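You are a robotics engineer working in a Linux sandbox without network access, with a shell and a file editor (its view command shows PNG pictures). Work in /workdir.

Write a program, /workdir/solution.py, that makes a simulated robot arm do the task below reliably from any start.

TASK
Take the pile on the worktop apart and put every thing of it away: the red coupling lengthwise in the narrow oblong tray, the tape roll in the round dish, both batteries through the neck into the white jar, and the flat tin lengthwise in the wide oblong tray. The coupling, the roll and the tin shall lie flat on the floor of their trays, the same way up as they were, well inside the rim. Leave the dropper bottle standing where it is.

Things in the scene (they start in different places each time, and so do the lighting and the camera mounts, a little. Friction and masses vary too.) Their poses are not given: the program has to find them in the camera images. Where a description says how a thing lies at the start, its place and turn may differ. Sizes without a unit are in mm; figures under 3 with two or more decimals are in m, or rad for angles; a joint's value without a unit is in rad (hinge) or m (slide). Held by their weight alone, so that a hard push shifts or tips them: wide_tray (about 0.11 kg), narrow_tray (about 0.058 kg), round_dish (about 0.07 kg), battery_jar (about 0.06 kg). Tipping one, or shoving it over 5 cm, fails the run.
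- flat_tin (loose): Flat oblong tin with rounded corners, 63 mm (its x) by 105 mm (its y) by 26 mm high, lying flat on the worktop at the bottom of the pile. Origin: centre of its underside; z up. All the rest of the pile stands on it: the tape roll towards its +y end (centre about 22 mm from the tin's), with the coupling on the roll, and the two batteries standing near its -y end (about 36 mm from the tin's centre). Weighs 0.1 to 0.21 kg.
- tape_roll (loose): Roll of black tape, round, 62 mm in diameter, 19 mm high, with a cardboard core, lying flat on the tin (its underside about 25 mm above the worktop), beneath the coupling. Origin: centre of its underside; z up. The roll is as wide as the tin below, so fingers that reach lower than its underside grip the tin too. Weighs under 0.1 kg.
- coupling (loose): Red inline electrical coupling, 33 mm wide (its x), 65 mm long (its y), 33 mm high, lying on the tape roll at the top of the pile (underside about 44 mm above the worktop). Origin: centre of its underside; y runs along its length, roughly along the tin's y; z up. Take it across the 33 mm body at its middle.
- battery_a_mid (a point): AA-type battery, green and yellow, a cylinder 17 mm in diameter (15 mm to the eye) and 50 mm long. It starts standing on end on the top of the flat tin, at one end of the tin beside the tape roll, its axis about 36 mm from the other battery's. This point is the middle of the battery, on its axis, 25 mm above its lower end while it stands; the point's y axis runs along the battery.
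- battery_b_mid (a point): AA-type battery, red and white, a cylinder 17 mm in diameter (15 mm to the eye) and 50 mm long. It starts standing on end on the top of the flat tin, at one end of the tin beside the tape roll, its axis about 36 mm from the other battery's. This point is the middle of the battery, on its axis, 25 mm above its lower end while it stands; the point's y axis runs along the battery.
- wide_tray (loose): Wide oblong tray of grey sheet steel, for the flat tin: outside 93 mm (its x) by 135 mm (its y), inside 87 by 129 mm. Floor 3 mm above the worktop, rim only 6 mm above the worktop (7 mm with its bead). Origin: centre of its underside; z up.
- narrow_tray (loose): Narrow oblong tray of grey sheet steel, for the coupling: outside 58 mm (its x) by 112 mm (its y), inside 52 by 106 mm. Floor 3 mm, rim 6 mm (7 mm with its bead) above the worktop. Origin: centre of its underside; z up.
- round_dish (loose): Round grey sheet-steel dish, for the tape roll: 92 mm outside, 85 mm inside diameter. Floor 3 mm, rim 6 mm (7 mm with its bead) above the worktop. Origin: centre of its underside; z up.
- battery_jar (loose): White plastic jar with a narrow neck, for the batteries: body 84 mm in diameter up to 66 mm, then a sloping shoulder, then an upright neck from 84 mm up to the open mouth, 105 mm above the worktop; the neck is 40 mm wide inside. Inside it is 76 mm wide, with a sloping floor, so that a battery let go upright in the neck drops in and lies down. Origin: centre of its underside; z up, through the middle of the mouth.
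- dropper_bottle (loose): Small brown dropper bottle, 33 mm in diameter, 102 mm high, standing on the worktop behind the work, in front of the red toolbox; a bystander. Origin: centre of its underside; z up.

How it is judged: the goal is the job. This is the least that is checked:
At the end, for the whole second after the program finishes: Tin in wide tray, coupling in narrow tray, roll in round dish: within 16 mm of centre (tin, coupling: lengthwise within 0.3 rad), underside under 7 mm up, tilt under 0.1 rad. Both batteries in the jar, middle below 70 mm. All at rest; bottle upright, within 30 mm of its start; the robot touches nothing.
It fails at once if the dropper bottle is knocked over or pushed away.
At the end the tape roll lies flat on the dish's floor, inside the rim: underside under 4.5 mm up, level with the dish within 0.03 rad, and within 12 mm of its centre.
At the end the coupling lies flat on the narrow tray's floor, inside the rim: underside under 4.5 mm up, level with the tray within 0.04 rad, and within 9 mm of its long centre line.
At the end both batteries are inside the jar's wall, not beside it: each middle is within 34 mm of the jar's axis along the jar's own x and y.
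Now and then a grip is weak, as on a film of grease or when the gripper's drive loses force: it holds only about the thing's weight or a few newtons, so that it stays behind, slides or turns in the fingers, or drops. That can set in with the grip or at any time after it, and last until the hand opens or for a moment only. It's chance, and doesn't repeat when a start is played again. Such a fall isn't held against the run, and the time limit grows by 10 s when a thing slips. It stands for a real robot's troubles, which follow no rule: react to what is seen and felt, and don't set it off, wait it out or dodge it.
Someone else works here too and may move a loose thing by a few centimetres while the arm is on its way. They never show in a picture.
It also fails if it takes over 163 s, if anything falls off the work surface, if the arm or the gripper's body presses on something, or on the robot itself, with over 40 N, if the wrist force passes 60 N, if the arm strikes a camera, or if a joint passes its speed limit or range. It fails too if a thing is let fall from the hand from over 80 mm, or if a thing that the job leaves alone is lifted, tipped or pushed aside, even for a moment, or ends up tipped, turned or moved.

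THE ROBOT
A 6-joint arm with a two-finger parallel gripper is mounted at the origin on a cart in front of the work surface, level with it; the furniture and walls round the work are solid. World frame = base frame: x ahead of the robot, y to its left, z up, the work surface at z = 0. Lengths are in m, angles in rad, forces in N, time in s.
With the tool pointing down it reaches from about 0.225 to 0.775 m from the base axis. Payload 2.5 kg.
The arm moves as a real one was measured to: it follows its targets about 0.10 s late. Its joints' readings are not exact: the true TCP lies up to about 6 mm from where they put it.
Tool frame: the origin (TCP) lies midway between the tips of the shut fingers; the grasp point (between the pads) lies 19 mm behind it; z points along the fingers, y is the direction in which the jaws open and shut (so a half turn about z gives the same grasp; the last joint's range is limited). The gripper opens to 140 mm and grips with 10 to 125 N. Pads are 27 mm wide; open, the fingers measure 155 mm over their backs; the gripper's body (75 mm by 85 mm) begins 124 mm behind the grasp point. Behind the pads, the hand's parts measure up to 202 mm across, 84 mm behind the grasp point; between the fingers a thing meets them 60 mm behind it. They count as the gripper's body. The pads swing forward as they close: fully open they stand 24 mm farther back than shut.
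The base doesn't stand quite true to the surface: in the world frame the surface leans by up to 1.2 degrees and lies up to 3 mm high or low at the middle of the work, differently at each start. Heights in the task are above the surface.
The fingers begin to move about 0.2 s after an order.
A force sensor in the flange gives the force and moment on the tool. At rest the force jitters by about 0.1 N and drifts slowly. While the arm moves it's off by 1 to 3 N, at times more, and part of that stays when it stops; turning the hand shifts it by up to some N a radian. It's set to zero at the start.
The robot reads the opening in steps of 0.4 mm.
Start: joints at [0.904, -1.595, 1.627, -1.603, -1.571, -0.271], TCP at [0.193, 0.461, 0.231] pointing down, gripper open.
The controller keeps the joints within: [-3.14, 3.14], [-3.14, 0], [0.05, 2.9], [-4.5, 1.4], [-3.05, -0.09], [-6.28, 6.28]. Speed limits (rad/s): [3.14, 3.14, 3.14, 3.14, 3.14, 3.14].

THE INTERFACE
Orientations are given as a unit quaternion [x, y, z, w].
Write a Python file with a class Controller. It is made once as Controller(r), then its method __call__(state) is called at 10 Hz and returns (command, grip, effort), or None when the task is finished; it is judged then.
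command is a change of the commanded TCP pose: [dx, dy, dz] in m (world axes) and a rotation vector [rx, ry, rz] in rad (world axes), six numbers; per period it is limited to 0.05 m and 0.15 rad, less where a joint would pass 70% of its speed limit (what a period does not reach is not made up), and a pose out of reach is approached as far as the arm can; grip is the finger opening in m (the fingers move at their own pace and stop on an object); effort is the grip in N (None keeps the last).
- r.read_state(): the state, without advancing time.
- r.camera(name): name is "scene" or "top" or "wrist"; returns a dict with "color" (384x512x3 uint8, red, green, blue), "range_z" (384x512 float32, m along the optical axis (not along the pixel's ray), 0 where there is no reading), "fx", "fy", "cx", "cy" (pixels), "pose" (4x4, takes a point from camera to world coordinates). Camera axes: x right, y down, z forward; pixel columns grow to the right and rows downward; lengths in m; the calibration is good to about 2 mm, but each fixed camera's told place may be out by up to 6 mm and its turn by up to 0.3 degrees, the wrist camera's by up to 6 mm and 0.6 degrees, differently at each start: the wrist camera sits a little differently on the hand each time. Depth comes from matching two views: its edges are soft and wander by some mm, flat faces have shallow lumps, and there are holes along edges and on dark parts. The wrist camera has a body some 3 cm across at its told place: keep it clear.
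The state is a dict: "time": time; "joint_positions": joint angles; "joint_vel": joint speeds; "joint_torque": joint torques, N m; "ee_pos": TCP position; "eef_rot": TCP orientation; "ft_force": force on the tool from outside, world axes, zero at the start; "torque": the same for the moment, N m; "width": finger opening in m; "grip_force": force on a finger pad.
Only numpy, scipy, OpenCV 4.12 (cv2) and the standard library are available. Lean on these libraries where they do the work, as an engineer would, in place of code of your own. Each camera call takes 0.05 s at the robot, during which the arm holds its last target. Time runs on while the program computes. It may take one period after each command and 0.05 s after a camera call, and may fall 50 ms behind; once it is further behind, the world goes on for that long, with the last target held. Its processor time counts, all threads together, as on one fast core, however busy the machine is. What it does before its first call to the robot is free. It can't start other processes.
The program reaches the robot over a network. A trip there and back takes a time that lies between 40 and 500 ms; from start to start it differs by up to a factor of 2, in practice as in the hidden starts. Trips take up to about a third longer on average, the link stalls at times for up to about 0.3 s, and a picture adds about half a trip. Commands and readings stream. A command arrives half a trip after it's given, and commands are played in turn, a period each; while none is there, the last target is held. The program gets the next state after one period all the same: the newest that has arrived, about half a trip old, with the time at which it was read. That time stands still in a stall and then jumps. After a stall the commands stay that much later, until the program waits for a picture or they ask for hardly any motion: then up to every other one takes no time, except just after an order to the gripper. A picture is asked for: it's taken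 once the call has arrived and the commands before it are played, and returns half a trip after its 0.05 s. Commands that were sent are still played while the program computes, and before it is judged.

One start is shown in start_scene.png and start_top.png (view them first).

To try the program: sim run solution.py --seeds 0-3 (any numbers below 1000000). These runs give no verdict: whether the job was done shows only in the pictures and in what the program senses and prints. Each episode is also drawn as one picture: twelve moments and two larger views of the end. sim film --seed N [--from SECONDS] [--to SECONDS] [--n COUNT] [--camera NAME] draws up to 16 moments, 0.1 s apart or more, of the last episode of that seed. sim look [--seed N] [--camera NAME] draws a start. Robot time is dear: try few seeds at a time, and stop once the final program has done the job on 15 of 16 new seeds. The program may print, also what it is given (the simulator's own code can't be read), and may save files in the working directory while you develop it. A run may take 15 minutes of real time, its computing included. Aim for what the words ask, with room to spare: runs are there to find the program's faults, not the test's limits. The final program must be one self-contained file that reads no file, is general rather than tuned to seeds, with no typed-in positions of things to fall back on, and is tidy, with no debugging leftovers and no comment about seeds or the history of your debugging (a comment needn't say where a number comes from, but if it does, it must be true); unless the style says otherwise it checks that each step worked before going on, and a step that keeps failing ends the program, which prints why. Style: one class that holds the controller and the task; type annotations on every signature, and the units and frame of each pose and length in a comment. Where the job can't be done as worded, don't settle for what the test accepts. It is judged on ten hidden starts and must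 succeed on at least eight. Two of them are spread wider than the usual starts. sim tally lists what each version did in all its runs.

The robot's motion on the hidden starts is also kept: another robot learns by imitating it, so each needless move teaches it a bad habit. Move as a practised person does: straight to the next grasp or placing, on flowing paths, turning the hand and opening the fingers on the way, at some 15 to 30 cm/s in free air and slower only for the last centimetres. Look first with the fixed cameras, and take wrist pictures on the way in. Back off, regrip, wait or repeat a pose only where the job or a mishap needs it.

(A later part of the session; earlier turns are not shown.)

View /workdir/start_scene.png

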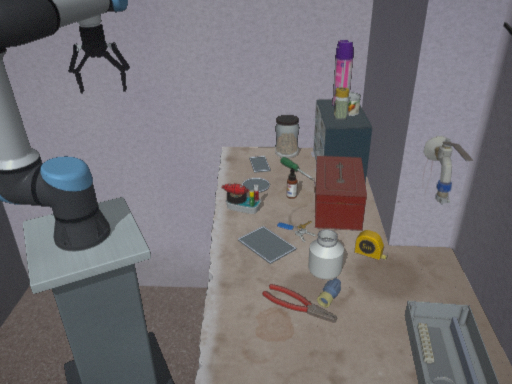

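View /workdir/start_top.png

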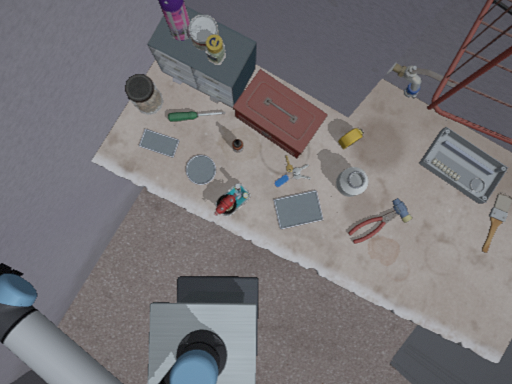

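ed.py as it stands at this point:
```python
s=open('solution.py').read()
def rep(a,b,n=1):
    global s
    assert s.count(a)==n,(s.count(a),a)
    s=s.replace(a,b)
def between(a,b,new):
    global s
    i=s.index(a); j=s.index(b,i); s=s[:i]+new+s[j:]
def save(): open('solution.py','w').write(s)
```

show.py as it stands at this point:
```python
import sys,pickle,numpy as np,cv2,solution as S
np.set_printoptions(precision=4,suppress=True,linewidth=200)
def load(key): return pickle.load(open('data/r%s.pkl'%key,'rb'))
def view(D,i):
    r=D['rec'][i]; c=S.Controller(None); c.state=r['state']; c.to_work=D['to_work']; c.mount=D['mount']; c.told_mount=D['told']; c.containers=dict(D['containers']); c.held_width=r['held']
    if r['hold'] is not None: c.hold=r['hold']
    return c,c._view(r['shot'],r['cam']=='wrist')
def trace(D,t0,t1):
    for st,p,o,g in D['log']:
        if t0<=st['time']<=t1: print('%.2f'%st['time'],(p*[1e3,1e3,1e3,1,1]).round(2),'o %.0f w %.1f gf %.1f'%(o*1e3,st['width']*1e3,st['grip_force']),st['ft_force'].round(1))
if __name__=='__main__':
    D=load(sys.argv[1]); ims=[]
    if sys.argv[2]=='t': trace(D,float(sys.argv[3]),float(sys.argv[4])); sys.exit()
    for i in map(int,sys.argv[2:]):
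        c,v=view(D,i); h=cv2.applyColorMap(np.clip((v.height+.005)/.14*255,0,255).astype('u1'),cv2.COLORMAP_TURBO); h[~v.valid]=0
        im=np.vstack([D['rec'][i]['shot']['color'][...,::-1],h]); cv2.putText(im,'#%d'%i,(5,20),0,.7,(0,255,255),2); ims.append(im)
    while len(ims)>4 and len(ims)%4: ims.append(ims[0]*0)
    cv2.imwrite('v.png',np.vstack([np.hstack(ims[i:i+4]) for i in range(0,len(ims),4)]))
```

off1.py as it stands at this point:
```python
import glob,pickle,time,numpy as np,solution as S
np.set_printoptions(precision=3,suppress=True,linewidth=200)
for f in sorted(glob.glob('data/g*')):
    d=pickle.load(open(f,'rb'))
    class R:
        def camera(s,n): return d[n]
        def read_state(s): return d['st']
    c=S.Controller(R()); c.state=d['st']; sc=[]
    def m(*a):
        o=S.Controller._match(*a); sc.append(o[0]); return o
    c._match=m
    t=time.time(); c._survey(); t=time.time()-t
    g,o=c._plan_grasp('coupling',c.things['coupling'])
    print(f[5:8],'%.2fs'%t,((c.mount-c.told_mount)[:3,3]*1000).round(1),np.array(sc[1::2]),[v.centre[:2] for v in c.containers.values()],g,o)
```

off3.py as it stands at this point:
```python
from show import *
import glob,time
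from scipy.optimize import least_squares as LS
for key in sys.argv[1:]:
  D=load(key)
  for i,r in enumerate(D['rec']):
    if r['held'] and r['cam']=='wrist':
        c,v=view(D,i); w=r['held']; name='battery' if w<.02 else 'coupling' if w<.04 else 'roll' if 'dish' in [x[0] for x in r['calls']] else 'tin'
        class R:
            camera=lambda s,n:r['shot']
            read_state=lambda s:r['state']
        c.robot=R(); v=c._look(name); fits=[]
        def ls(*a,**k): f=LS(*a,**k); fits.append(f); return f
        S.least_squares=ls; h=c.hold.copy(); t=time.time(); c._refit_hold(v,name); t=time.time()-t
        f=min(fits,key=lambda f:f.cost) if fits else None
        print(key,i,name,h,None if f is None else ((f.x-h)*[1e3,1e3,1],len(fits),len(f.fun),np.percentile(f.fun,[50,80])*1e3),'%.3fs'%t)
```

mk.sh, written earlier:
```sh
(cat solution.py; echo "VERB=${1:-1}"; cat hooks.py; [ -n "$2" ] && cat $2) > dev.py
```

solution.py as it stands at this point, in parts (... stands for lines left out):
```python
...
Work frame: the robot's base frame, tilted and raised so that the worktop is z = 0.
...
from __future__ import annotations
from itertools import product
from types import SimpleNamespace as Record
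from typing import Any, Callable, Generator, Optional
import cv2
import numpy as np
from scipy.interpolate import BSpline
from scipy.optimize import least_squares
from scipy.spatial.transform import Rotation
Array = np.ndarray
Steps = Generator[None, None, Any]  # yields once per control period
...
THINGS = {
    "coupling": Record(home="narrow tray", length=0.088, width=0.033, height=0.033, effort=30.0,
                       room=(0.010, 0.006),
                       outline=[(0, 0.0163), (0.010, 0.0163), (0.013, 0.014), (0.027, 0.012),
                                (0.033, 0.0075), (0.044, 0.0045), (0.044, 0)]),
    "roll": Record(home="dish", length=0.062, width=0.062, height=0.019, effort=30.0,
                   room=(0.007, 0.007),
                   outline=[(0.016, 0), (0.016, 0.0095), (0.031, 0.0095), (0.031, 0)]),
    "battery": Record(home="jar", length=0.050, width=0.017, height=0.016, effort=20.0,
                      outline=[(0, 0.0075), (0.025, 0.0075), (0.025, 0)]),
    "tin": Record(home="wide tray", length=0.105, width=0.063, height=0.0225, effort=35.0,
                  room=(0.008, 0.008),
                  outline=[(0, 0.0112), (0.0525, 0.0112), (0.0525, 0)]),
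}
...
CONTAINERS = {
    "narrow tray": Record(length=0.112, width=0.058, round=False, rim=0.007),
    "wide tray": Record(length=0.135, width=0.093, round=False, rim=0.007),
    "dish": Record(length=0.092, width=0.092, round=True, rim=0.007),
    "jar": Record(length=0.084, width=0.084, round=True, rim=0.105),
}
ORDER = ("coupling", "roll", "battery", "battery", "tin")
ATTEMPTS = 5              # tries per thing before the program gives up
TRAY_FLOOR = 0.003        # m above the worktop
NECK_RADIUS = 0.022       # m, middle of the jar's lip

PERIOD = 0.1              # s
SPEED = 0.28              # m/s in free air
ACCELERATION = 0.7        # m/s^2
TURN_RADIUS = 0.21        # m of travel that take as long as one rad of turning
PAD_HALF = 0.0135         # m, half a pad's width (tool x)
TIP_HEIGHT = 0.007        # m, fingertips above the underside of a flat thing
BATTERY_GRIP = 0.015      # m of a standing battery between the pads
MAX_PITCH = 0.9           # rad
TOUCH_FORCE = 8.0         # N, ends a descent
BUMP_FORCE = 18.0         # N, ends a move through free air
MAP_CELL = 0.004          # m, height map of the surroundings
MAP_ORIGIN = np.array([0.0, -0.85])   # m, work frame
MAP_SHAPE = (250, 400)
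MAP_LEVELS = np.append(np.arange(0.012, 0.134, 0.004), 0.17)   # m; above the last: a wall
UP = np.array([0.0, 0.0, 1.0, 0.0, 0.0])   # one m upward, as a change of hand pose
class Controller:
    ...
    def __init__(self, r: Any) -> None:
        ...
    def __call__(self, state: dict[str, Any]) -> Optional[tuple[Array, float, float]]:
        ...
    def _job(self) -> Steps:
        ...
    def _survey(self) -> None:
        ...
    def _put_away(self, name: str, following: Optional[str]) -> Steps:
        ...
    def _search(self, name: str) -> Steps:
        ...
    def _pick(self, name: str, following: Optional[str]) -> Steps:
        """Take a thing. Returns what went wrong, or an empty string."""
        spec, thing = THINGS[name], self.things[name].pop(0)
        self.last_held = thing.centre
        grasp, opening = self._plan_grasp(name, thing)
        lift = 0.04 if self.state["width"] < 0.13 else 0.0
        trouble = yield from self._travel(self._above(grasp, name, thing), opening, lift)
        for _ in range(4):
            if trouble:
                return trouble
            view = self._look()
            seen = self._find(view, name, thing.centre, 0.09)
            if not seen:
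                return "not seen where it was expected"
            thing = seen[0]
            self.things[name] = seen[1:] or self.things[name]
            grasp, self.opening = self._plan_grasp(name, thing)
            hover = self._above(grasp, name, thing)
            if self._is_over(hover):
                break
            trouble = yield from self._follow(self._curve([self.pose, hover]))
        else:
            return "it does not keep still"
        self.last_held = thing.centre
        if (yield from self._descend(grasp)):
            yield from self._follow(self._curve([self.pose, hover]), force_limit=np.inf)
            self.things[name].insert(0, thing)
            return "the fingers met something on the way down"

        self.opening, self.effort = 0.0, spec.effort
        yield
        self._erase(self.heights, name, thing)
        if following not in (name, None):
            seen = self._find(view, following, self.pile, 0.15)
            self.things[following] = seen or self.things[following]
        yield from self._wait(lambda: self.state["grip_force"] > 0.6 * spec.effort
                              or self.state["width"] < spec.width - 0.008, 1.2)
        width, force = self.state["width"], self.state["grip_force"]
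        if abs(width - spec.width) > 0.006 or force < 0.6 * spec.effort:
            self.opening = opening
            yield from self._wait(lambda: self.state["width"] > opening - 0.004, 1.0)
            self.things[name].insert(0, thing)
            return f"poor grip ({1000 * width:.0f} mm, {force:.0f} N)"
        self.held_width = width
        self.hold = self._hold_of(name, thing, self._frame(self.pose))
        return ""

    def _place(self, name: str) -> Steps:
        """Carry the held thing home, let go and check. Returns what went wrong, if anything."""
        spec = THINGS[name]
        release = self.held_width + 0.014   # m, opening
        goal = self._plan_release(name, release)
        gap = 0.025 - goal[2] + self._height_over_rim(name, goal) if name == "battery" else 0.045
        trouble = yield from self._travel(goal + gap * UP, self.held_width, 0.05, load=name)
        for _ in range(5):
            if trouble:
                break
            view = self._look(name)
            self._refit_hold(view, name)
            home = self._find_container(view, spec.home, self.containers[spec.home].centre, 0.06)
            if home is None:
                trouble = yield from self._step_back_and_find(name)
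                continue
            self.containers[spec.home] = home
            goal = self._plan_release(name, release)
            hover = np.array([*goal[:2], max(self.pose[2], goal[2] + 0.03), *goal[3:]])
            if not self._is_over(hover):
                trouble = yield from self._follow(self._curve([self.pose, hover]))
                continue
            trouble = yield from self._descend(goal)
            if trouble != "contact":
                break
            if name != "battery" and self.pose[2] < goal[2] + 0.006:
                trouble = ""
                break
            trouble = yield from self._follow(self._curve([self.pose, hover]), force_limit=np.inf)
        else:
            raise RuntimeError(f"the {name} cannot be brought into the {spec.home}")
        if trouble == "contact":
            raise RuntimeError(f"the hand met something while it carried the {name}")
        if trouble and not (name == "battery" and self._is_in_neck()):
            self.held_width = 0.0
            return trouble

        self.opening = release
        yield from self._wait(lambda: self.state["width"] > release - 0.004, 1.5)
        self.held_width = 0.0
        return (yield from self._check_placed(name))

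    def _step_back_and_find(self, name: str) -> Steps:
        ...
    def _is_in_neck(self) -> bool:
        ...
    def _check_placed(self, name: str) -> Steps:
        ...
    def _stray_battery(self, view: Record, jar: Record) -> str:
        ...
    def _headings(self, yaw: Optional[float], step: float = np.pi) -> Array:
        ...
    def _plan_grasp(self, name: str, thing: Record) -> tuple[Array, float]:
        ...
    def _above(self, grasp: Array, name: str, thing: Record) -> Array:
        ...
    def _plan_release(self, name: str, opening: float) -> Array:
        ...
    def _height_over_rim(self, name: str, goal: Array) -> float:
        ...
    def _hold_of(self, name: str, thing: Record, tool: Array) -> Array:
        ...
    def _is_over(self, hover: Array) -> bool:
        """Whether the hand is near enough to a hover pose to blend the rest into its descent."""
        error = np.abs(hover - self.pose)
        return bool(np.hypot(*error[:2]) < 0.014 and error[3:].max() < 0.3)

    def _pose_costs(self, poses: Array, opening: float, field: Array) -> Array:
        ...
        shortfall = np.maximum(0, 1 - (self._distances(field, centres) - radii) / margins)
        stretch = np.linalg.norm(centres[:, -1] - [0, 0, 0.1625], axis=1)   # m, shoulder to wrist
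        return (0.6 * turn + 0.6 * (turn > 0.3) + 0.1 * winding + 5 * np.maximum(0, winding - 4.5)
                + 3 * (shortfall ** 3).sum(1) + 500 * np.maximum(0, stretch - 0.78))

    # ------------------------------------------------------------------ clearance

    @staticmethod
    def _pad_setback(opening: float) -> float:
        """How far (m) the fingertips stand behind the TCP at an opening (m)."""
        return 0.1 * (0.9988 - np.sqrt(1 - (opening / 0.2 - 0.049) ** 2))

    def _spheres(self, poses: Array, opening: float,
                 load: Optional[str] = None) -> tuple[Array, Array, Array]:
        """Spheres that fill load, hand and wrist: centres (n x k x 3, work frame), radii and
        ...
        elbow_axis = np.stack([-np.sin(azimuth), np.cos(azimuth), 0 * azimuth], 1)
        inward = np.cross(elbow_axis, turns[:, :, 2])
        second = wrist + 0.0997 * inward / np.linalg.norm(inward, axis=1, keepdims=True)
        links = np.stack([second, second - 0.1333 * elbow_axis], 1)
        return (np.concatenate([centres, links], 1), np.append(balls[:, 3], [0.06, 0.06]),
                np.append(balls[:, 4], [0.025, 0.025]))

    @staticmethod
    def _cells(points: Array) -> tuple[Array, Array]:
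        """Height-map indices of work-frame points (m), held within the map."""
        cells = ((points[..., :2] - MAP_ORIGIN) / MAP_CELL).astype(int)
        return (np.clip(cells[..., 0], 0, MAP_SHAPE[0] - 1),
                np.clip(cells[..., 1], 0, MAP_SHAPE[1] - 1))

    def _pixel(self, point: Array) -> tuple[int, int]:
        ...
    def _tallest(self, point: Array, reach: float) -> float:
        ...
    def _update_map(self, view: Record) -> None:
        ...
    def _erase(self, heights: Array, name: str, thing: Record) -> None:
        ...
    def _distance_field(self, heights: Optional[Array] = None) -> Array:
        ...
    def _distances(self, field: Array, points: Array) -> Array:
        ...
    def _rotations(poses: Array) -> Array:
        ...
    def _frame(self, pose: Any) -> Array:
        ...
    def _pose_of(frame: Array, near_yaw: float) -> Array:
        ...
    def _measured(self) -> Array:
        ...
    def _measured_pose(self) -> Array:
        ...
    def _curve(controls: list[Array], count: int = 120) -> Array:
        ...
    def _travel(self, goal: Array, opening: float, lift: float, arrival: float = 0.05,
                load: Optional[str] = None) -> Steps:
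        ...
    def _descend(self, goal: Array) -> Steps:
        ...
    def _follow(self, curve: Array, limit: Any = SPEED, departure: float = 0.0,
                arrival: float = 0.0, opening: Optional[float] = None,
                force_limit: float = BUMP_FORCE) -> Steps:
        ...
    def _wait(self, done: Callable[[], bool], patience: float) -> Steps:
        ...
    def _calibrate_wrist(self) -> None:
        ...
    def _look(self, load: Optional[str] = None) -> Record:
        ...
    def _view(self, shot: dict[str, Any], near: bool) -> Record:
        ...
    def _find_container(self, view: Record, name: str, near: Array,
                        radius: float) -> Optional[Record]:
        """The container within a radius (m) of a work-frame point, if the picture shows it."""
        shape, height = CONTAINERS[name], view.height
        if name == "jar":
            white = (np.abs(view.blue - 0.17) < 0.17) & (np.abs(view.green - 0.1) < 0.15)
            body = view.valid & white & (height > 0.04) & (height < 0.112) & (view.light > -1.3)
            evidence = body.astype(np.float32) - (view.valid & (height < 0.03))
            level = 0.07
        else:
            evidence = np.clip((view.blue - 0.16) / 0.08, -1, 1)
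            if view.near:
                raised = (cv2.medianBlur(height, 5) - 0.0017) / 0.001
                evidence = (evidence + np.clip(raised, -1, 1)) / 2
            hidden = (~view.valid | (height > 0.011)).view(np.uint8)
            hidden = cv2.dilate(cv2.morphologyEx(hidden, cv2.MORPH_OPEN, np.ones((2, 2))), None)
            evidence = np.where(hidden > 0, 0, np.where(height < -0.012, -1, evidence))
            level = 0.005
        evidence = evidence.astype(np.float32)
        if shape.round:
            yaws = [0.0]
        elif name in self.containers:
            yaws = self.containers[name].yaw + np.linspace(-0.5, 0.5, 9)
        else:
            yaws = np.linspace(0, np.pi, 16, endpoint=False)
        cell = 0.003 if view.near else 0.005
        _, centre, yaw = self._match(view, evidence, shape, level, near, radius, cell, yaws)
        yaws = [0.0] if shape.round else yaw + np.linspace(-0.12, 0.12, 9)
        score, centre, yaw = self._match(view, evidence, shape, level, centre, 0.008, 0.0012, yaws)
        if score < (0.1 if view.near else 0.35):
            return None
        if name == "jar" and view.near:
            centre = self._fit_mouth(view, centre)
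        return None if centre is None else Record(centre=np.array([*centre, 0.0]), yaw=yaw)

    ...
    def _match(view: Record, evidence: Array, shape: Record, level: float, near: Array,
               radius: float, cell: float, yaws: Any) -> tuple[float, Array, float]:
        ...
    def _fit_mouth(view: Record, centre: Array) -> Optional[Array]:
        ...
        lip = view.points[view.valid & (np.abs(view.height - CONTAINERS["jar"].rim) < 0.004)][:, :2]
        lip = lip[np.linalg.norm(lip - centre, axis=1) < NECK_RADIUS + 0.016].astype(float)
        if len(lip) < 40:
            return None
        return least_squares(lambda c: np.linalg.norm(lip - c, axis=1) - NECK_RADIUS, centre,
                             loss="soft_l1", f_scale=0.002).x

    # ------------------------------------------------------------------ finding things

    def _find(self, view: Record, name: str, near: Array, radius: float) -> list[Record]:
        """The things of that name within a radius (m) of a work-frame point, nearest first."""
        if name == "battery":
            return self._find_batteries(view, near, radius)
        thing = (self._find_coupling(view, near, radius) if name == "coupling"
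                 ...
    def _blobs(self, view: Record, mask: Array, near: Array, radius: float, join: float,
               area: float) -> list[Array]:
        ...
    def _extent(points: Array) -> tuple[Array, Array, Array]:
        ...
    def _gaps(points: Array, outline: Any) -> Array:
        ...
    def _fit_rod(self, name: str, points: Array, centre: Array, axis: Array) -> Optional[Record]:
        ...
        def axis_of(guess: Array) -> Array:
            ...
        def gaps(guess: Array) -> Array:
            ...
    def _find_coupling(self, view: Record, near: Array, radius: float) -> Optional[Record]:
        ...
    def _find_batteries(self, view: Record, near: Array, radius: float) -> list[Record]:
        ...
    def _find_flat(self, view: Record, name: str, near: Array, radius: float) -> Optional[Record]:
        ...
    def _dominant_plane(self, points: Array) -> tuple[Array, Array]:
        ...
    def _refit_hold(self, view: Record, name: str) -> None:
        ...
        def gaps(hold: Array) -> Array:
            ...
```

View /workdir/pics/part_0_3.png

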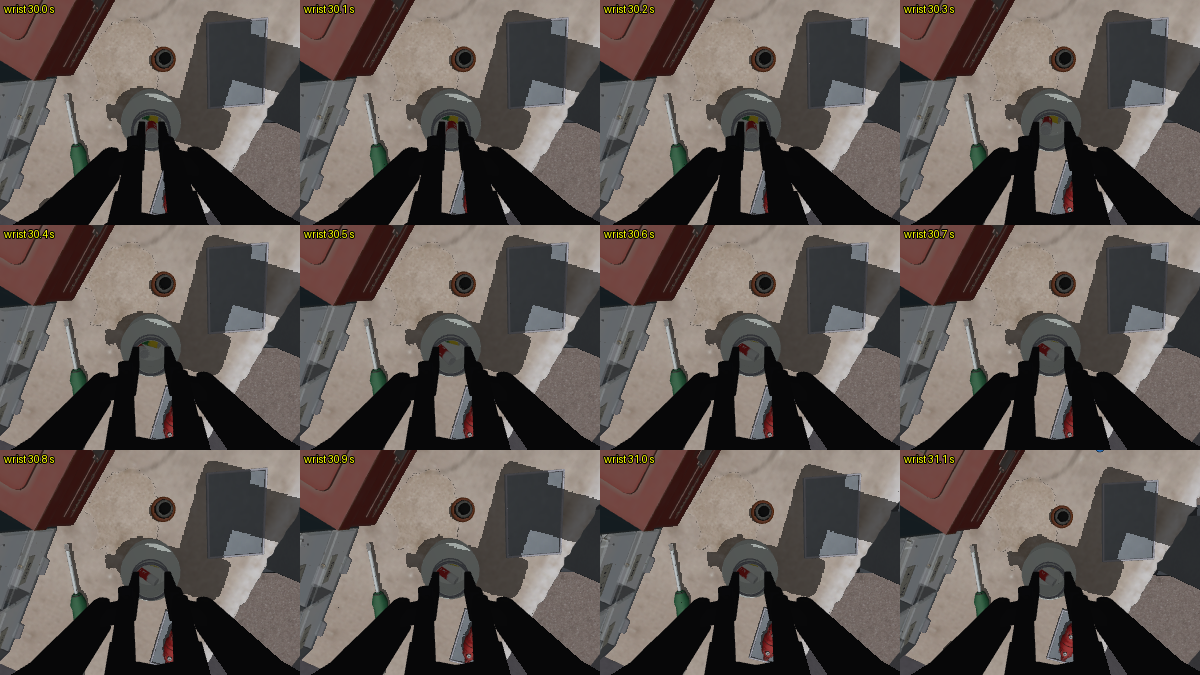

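```bash
cd /workdir; python3 - <<'E'
from ed import *
rep("NECK_RADIUS = 0.022       # m, middle of the jar's lip\n","""# The jar's lip, neck and shoulder as (radius, height), in m.
JAR_OUTLINE = [(0.0215, 0.104), (0.023, 0.085), (0.024, 0.0815), (0.040, 0.0665), (0.042, 0.06)]
""")
between("    @staticmethod\n    def _fit_mouth","    # ------------------------------------------------------------------ finding things",'''    def _fit_jar(self, view: Record, centre: Array) -> Optional[Array]:
        """The jar's axis (x, y in m, work frame) from its lip and shoulder, given a rough one."""
        points = view.points[view.valid & (np.abs(view.height - 0.085) < 0.023)].astype(float)
        points = points[np.linalg.norm(points[:, :2] - centre, axis=1) < 0.05]
        if len(points) < 200:
            return None
        points = points[::1 + len(points) // 400]

        def gaps(base: Array) -> Array:
            radius = np.linalg.norm(points[:, :2] - base[:2], axis=1)
            return self._gaps(np.column_stack([radius, points[:, 2] - base[2]]), JAR_OUTLINE)

        fit = least_squares(gaps, [*centre, 0], loss="cauchy", f_scale=0.0015, x_scale=0.001,
                            max_nfev=20)
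        return fit.x[:2] if np.median(fit.fun) < 0.002 else None

''')
rep("self._fit_mouth(","self._fit_jar(")
rep("""            evidence = np.clip((view.blue - 0.16) / 0.08, -1, 1)
            if view.near:
                raised = (cv2.medianBlur(height, 5) - 0.0017) / 0.001
                evidence = (evidence + np.clip(raised, -1, 1)) / 2
""","""            evidence = np.clip((view.blue - 0.12) / 0.08, -1, 1)   # steel is bluer than the worktop
            if view.near:                                          # and from close by, higher
                raised = (cv2.medianBlur(height, 5) - 0.0017) / 0.001
                evidence = 0.3 * evidence + 0.7 * np.clip(raised, -1, 1)
""")
rep("np.hypot(*error[:2]) < 0.014","np.hypot(*error[:2]) < 0.016")
rep("""        self._erase(self.heights, name, thing)
""","""        self._erase(self.heights, name, thing)
        self._glance_at(spec.home)
""")
rep("    def _place(",'''    def _glance_at(self, name: str) -> None:
        """While the fingers close, see from above whether a container has been moved."""
        shot = self.robot.camera("top")
        self.state = self.robot.read_state()
        known = self.containers[name]
        seen = self._find_container(self._view(shot, False), name, known.centre, 0.06)
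        if seen and np.linalg.norm(seen.centre - known.centre) > 0.018:
            self.containers[name] = seen

    def _place(''')
save()
E
cat > off5.py <<'E'
from show import *
for key in sys.argv[1:]:
  D=load(key)
  for i,r in enumerate(D['rec']):
    c,v=view(D,i) if i else (None,None)
    for n,near,rad in r['calls']:
      if n=='jar' and r['cam']=='wrist': print(key,i,c._find_container(v,n,near,rad))
    if r['cam']=='wrist' and i and not r['calls']: print(key,i,'after',c._find_container(v,'jar',c.containers['jar'].centre,.03))
E
python3 off5.py 356065 363465; python3 off1.py | cut -c1-70; sh mk.sh 0; sim run dev.py --seeds 4-9
```

```text
356065 9 namespace(centre=array([ 0.5922, -0.0194,  0.    ]), yaw=0.0)
356065 10 after namespace(centre=array([ 0.5951, -0.0209,  0.    ]), yaw=0.0)
356065 12 namespace(centre=array([ 0.5952, -0.0198,  0.    ]), yaw=0.0)
356065 13 after namespace(centre=array([ 0.5955, -0.0209,  0.    ]), yaw=0.0)
363465 9 namespace(centre=array([0.5812, 0.2087, 0.    ]), yaw=0.0)
363465 10 after namespace(centre=array([0.5849, 0.2077, 0.    ]), yaw=0.0)
363465 12 namespace(centre=array([0.5847, 0.207 , 0.    ]), yaw=0.0)
363465 13 after namespace(centre=array([0.5863, 0.2082, 0.    ]), yaw=0.0)
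seed 4: ran (35.69 s, 0.45 s of it while the program computed)
  peaks (forces smoothed over 0.04 s; joint_speed as a share of its limit): {'wrist_N': 6.12, 'joint_speed': 0.36}
  printed:
      [30.3] #19 wide tray NONE score 0.28
    Everything is put away.
    key 400329 cpu top [0.14 0.07 0.06 0.05 0.05 0.05 0.05 0.04] mount [-1.4941  0.518  -4.9239]
seed 5: ran (52.07 s, 0.92 s of it while the program computed)
  peaks (forces smoothed over 0.04 s; joint_speed as a share of its limit): {'wrist_N': 26.62, 'joint_speed': 0.27}
  printed:
      [17.2] #11 jar NONE score 0.21
      [23.0] #15 jar NONE score 0.29
    32.5 s, tin: moved in the fingers, allowing for it
      [32.5] #20 hold [ 0.     -0.0061 -0.    ] [-0.009  -0.0061  0.0075]
    33.9 s, tin: lies badly (10 mm off, 0.02 rad askew, 0.00 rad tilt, 1 mm up)
      [35.6] #23 wide tray NONE score 0.18
    36.6 s, tin: moved in the fingers, allowing for it
      [36.6] #24 hold [ 0.     -0.0077 -0.    ] [-0.0076 -0.004   0.0093]
    38.2 s, tin: lies badly (8 mm off, 0.01 rad askew, 0.00 rad tilt, 0 mm up)
      [40.0] #27 wide tray NONE score 0.19
    41.0 s, tin: moved in the fingers, allowing for it
      [41.0] #28 hold [ 0.     -0.0077 -0.    ] [-0.0072 -0.0076  0.0092]
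    42.4 s, tin: lies badly (9 mm off, 0.01 rad askew, 0.00 rad tilt, 0 mm up)
      [44.1] #31 wide tray NONE score 0.19
    45.1 s, tin: moved in the fingers, allowing for it
      [45.1] #32 hold [ 0.     -0.0077 -0.    ] [-0.0076 -0.0077  0.0076]
    46.5 s, tin: lies badly (9 mm off, 0.06 rad askew, 0.00 rad tilt, 0 mm up)
      [48.3] #35 wide tray NONE score 0.18
    49.4 s, tin: moved in the fingers, allowing for it
      [49.4] #36 hold [ 0.     -0.0077 -0.    ] [-0.0076 -0.0076  0.0053]
    50.6 s, tin: lies badly (9 mm off, 0.02 rad askew, 0.00 rad tilt, 0 mm up)
    Stopped: the tin is not put away after 5 tries (lies badly (9 mm off, 0.02 rad askew, 0.00 rad tilt, 0 mm up))
    key 359231 cpu top [0.15 0.1  0.07 0.07 0.07 0.07 0.06 0.06] mount [-4.6118 -1.0589 -2.4594]
seed 6: ran (43.53 s, 0.47 s of it while the program computed)
  peaks (forces smoothed over 0.04 s; joint_speed as a share of its limit): {'wrist_N': 7.43, 'joint_speed': 0.37}
  printed:
    6.0 s, coupling: slipped out of the fingers
    Everything is put away.
    key 386397 cpu top [0.14 0.07 0.06 0.06 0.05 0.05 0.05 0.05] mount [ 0.3247 -1.2092  4.004 ]
seed 7: ran (39.01 s, 0.64 s of it while the program computed)
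  peaks (forces smoothed over 0.04 s; joint_speed as a share of its limit): {'wrist_N': 11.55, 'joint_speed': 0.27}
  printed:
    Everything is put away.
    key 370642 cpu top [0.14 0.09 0.08 0.08 0.07 0.06 0.05 0.05] mount [0.3953 1.7454 1.3984]
seed 8: ran (38.08 s, 0.33 s of it while the program computed)
  peaks (forces smoothed over 0.04 s; joint_speed as a share of its limit): {'wrist_N': 7.13, 'joint_speed': 0.28}; upsets: ['wide_tray was moved 16 mm at 4.0 s']
  printed:
    Everything is put away.
    key 367226 cpu top [0.13 0.07 0.05 0.05 0.05 0.05 0.04 0.04] mount [1.4405 2.2068 0.7226]
seed 9: ran (36.09 s, 0.4 s of it while the program computed)
  peaks (forces smoothed over 0.04 s; joint_speed as a share of its limit): {'wrist_N': 7.89, 'joint_speed': 0.43}; upsets: ['wide_tray was moved 22 mm at 6.4 s']
  printed:
    Everything is put away.
    key 375016 cpu top [0.12 0.11 0.07 0.05 0.05 0.04 0.04 0.04] mount [-0.6416 -2.2435  1.3384]
seed 4 drawn, picture: /workdir/pics/film_24_4.png
seed 5 drawn, picture: /workdir/pics/film_24_5.png
seed 6 drawn, picture: /workdir/pics/film_24_6.png
seed 7 drawn, picture: /workdir/pics/film_24_7.png
seed 8 drawn, picture: /workdir/pics/film_24_8.png
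seed 9 drawn, picture: /workdir/pics/film_24_9.png
6 run
Traceback (most recent call last):
  File "/workdir/off1.py", line 13, in <module>
    g,o=c._plan_grasp('coupling',c.things['coupling'])
        ~~~~~~~~~~~~~^^^^^^^^^^^^^^^^^^^^^^^^^^^^^^^^^
  File "/workdir/solution.py", line 348, in _plan_grasp
    for yaw in self._headings(None if any_way else np.arctan2(thing.axis[1], thing.axis[0])):
                                                              ^^^^^^^^^^
AttributeError: 'list' object has no attribute 'axis'
```

```bash
cd /workdir; python3 off3.py 359231 400329 386397 370642 367226 375016 | cut -c1-170; python3 show.py 359231 18 20 21 24;  python3 show.py 386397 t 4.2 8; python3 show.py 359231 t 32.3 38.5 | awk '{print}' | grep -n . | awk 'NR<18||NR>45'
```

View /workdir/v.png

```text
359231 4 coupling [ 0.     -0.0101 -0.    ] (array([ 1.076 , -0.3564, -0.0071]), 1, 299, array([0.5744, 1.3003])) 0.009s
359231 8 roll [ 0.     -0.0058  0.    ] (array([-2.106 ,  0.0642,  0.0014]), 1, 286, array([0.4339, 0.8531])) 0.006s
359231 12 battery [ 0.      0.0101 -1.5708] (array([-0.8139, -0.3137,  0.0146]), 1, 298, array([0.4409, 0.7974])) 0.005s
359231 16 battery [ 0.      0.0101 -1.5708] (array([-1.6356, -0.4002,  0.0034]), 1, 302, array([0.3817, 0.7631])) 0.004s
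32.5 s, tin: moved in the fingers, allowing for it
359231 20 tin [ 0.     -0.0061 -0.    ] (array([-8.9904,  0.0579,  0.0075]), 1, 298, array([0.4881, 1.151 ])) 0.005s
36.6 s, tin: moved in the fingers, allowing for it
359231 24 tin [ 0.     -0.0077 -0.    ] (array([-7.5715,  3.6914,  0.0093]), 7, 297, array([1.5214, 2.6564])) 0.047s
41.0 s, tin: moved in the fingers, allowing for it
359231 28 tin [ 0.     -0.0077 -0.    ] (array([-7.2042,  0.1573,  0.0092]), 1, 296, array([0.5207, 1.0877])) 0.006s
45.1 s, tin: moved in the fingers, allowing for it
359231 32 tin [ 0.     -0.0077 -0.    ] (array([-7.6289,  0.053 ,  0.0076]), 1, 299, array([0.5604, 1.1371])) 0.005s
49.4 s, tin: moved in the fingers, allowing for it
359231 36 tin [ 0.     -0.0077 -0.    ] (array([-7.6499,  0.0942,  0.0053]), 1, 301, array([0.4884, 1.1092])) 0.005s
400329 4 coupling [ 0.     -0.0101 -0.    ] (array([ 0.0428, -0.2112, -0.0206]), 1, 288, array([0.5692, 1.4189])) 0.009s
400329 8 roll [ 0.     -0.0058  0.    ] (array([-1.8605, -0.1442,  0.0012]), 1, 296, array([0.4308, 0.8257])) 0.005s
400329 12 battery [ 0.      0.0101 -1.5708] (array([-1.7499, -0.0634,  0.0043]), 1, 296, array([0.3553, 0.7705])) 0.006s
400329 16 battery [ 0.      0.0101 -1.5708] (array([-1.8305, -0.2443,  0.024 ]), 1, 160, array([0.3592, 0.7932])) 0.003s
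400329 20 tin [ 0.     -0.0061 -0.    ] (array([0.    , 0.0302, 0.0005]), 1, 300, array([0.4501, 0.8778])) 0.003s
386397 7 coupling [ 0.     -0.0101 -0.    ] (array([ 0.2418, -0.0651,  0.0342]), 1, 289, array([0.6203, 1.3801])) 0.008s
386397 11 roll [ 0.     -0.0058  0.    ] (array([-1.5913,  0.1588,  0.0082]), 1, 292, array([0.4739, 0.8547])) 0.005s
386397 15 battery [ 0.      0.0101 -1.5708] (array([-1.2527, -0.333 ,  0.0091]), 1, 195, array([0.3614, 0.7948])) 0.004s
386397 19 battery [ 0.      0.0101 -1.5708] (array([-1.6667, -0.0403,  0.0114]), 1, 206, array([0.2835, 0.6246])) 0.004s
386397 23 tin [-0.     -0.0061  0.    ] (array([0.0009, 0.0918, 0.0101]), 1, 296, array([0.5095, 0.8962])) 0.003s
370642 4 coupling [ 0.     -0.0101 -0.    ] (array([-1.2884, -0.1946,  0.0493]), 1, 285, array([0.7271, 1.3793])) 0.011s
370642 8 roll [ 0.     -0.0058  0.    ] (array([-9.3946, -2.8217, -0.1384]), 7, 299, array([2.9727, 6.0881])) 0.049s
370642 9 roll [ 0.     -0.0058  0.    ] (array([-9.4566, -7.6065, -0.2912]), 7, 301, array([3.2198, 6.4128])) 0.043s
370642 13 battery [ 0.      0.0101 -1.5708] (array([-1.3137, -0.1907, -0.006 ]), 1, 176, array([0.3414, 0.7009])) 0.004s
370642 17 battery [ 0.      0.0101 -1.5708] (array([-1.4025, -0.1895, -0.0113]), 1, 165, array([0.3564, 0.7788])) 0.003s
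370642 21 tin [ 0.     -0.0061 -0.    ] (array([-2.0305,  0.1118, -0.0075]), 1, 300, array([0.3867, 0.8689])) 0.006s
367226 4 coupling [ 0.     -0.0101 -0.    ] (array([ 1.6702, -0.2205,  0.021 ]), 1, 280, array([0.6458, 1.3867])) 0.009s
367226 8 roll [ 0.     -0.0058  0.    ] (array([-1.6118, -0.2113,  0.0089]), 1, 284, array([0.4206, 0.7704])) 0.005s
367226 12 battery [ 0.      0.0101 -1.5708] (array([-1.4107, -0.2839,  0.01  ]), 1, 193, array([0.3104, 0.6503])) 0.004s
367226 16 battery [ 0.      0.0101 -1.5708] (array([-0.8182, -0.4375,  0.013 ]), 1, 186, array([0.3404, 0.727 ])) 0.003s
367226 20 tin [-0.     -0.0061  0.    ] (array([-0.1612,  0.0514,  0.0056]), 1, 296, array([0.4289, 0.7986])) 0.003s
367226 21 tin [-0.     -0.0061  0.    ] (array([ 2.8698, -0.0378,  0.003 ]), 1, 296, array([0.5167, 0.8952])) 0.006s
375016 4 coupling [ 0.     -0.0101 -0.    ] (array([-1.2306, -0.5192, -0.0063]), 7, 282, array([0.6336, 1.5357])) 0.063s
375016 8 roll [ 0.     -0.0058  0.    ] (array([-1.7747, -0.6602, -0.0017]), 1, 279, array([0.3653, 0.7974])) 0.005s
375016 12 battery [ 0.      0.0101 -1.5708] (array([-1.0807, -0.5761,  0.0337]), 1, 176, array([0.3419, 0.7349])) 0.003s
375016 16 battery [ 0.      0.0101 -1.5708] (array([-1.1008, -0.4787,  0.0444]), 1, 180, array([0.3429, 0.7308])) 0.004s
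375016 20 tin [ 0.     -0.0062 -0.    ] (array([ 1.3801, -0.2659,  0.0006]), 1, 302, array([0.5196, 0.9377])) 0.008s
4.25 [ 398.44 -270.51   76.57    2.11    0.  ] o 57 w 57.1 gf 0.0 [-4.3  0.1  0.5]
4.35 [ 398.41 -270.36   66.32    2.11    0.  ] o 57 w 57.1 gf 0.0 [-4.5  0.6  1.1]
4.45 [ 398.4  -270.34   59.4     2.11    0.  ] o 57 w 57.1 gf 0.0 [-4.4  0.7  0.1]
4.55 [ 398.4  -270.33   54.73    2.11    0.  ] o 57 w 57.1 gf 0.0 [-5.3 -0.2  0.2]
4.65 [ 398.4  -270.33   51.58    2.11    0.  ] o 57 w 57.1 gf 0.0 [-4.9 -0.5  0.4]
4.75 [ 398.4  -270.33   50.04    2.11    0.  ] o 57 w 57.1 gf 0.0 [-4.9 -0.7  0.6]
4.85 [ 398.4  -270.33   50.04    2.11    0.  ] o 0 w 57.1 gf 0.0 [-4.6 -0.1  0.3]
4.95 [ 398.4  -270.33   50.04    2.11    0.  ] o 0 w 57.1 gf 0.0 [-4.8 -0.3  0.2]
5.18 [ 398.4  -270.33   50.04    2.11    0.  ] o 0 w 43.1 gf 0.0 [-5.  -0.4  0.3]
5.29 [ 398.4  -270.33   53.48    2.11   -0.  ] o 0 w 32.1 gf 29.6 [-4.7 -0.4  2.9]
5.39 [ 398.44 -270.21   63.4     2.11   -0.  ] o 0 w 32.1 gf 29.4 [-4.4 -1.   0.7]
5.48 [ 399.12 -268.27   79.11    2.11   -0.  ] o 0 w 31.8 gf 31.7 [-4.1 -0.9 -1.4]
5.59 [ 401.71 -260.79   89.69    2.09   -0.  ] o 0 w 32.5 gf 15.5 [-4.4 -0.6 -1.8]
5.69 [ 407.04 -245.43   94.46    2.06   -0.  ] o 0 w 32.5 gf 11.9 [-5.8 -0.3 -0.6]
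5.79 [ 410.51 -235.45   97.56    2.04   -0.  ] o 0 w 26.5 gf 0.0 [-5.9 -2.   0.7]
5.88 [ 412.11 -230.84   98.99    2.03   -0.  ] o 0 w 0.4 gf 0.0 [-4.2 -0.8 -0.1]
5.99 [ 412.11 -230.84   98.99    2.03   -0.  ] o 100 w 0.0 gf 0.0 [-4.4  1.   0.2]
6.09 [ 412.11 -230.84   98.99    2.03   -0.  ] o 100 w 0.0 gf 0.0 [-4.8 -0.4  1.2]
6.19 [ 412.11 -230.84   98.99    2.03   -0.  ] o 100 w 0.0 gf 0.0 [-4.6 -0.3 -0.2]
6.29 [ 412.11 -230.84   98.99    2.03   -0.  ] o 100 w 6.0 gf 0.0 [-4.3 -0.3  0.1]
6.39 [ 412.11 -230.84   98.99    2.03   -0.  ] o 100 w 30.6 gf 0.0 [-4.4 -0.6 -0.1]
6.49 [ 412.11 -230.84   98.99    2.03   -0.  ] o 100 w 55.6 gf 0.0 [-4.3 -0.3  0. ]
6.58 [ 412.11 -230.84   98.99    2.03   -0.  ] o 100 w 78.6 gf 0.0 [-4.4 -0.4  0.1]
6.69 [ 412.1  -230.84  101.84    2.03   -0.  ] o 100 w 99.8 gf 0.0 [-4.5 -0.6 -0.1]
6.99 [ 412.1  -230.86  110.57    2.03   -0.  ] o 100 w 100.2 gf 0.0 [-4.5 -0.5 -0.2]
7.09 [ 412.02 -231.16  123.72    2.03   -0.  ] o 100 w 100.2 gf 0.0 [-4.7 -0.3 -0.6]
7.19 [ 411.63 -232.64  132.29    2.03   -0.  ] o 57 w 100.2 gf 0.0 [-4.  -0.4 -1.1]
7.29 [ 410.47 -236.98  132.87    2.04   -0.  ] o 57 w 100.2 gf 0.0 [-4.2  0.1  0.2]
7.39 [ 408.45 -244.61  126.51    2.05   -0.  ] o 57 w 100.2 gf 0.0 [-4.3  0.8  0.7]
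7.48 [ 405.42 -255.99  116.33    2.06   -0.  ] o 57 w 96.0 gf 0.0 [-3.9 -0.5  0.1]
7.58 [ 403.12 -264.66  106.84    2.07   -0.  ] o 57 w 71.4 gf 0.0 [-4.6 -0.3  0.5]
7.69 [ 402.66 -266.4    99.65    2.08    0.  ] o 57 w 57.1 gf 0.0 [-3.9  0.6  0.6]
7.78 [ 402.6  -266.56   95.14    2.1     0.  ] o 57 w 57.1 gf 0.0 [-4.9  0.1  0.4]
1:32.30 [ 450.22 -482.92   51.24    1.4    -0.  ] o 0 w 58.2 gf 35.3 [ 0.   0.  -0.9]
2:32.61 [ 451.53 -477.45   41.51    1.4    -0.01] o 0 w 58.2 gf 35.3 [-0.4 -1.1 -0.6]
3:32.70 [ 451.96 -475.67   30.63    1.4    -0.01] o 0 w 58.2 gf 35.3 [-0.8 -1.1 -0.8]
4:32.81 [ 452.06 -475.28   22.58    1.4    -0.01] o 0 w 58.2 gf 35.3 [ 0.3  0.1 -0.8]
5:32.91 [ 452.08 -475.2    16.94    1.4    -0.01] o 0 w 58.2 gf 35.3 [ 0.1 -0.3 -1.7]
6:33.00 [ 452.08 -475.18   13.      1.4    -0.01] o 0 w 58.2 gf 35.3 [-0.5  0.  -1.3]
7:33.11 [ 452.08 -475.18   10.24    1.4    -0.01] o 0 w 58.2 gf 35.3 [-0.3 -0.7 -1.6]
8:33.21 [ 452.08 -475.18    8.81    1.4    -0.01] o 0 w 58.2 gf 35.3 [-0.3 -0.8 -1.4]
9:33.31 [ 452.08 -475.18    8.81    1.4    -0.01] o 72 w 58.2 gf 35.3 [-0.1 -0.4 -1.4]
10:33.41 [ 452.08 -475.18    8.81    1.4    -0.01] o 72 w 58.2 gf 35.3 [-0.9 -0.6 -0.8]
11:33.51 [ 452.08 -475.18    8.81    1.4    -0.01] o 72 w 58.2 gf 35.6 [-1.2 -0.2  2.5]
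12:33.61 [ 452.08 -475.18    8.81    1.4    -0.01] o 72 w 64.3 gf 0.0 [-0.5 -0.5  0.2]
13:33.70 [ 452.08 -475.18   11.37    1.4    -0.01] o 72 w 72.2 gf 0.0 [-0.4 -0.5  0.3]
14:33.94 [ 452.08 -475.18   19.6     1.4    -0.01] o 72 w 72.2 gf 0.0 [-0.5 -0.6  0.4]
15:34.12 [ 452.08 -475.18   33.05    1.4    -0.01] o 87 w 72.2 gf 0.0 [-0.7 -0.   0.5]
16:34.21 [ 452.1  -475.17   44.02    1.4    -0.01] o 87 w 72.2 gf 0.0 [-0.9 -0.3 -1. ]
17:34.32 [ 452.18 -475.13   49.41    1.41   -0.01] o 87 w 72.2 gf 0.0 [-0.5 -0.6 -0.8]
46:37.75 [ 451.85 -476.57   10.84    1.4    -0.01] o 73 w 57.8 gf 44.5 [-4.2  3.5 26.6]
47:37.85 [ 451.85 -476.57   10.84    1.4    -0.01] o 73 w 57.8 gf 44.4 [-4.4  3.8 26.2]
48:37.94 [ 451.85 -476.57   13.66    1.4    -0.01] o 73 w 72.2 gf 0.0 [-0.6 -0.2 -0.6]
49:38.41 [ 451.85 -476.57   22.24    1.4    -0.01] o 73 w 72.6 gf 0.0 [-0.1 -0.2  0.1]
50:38.50 [ 451.84 -476.57   35.93    1.4    -0.01] o 87 w 72.6 gf 0.0 [-0.1 -0.8 -0.3]
```

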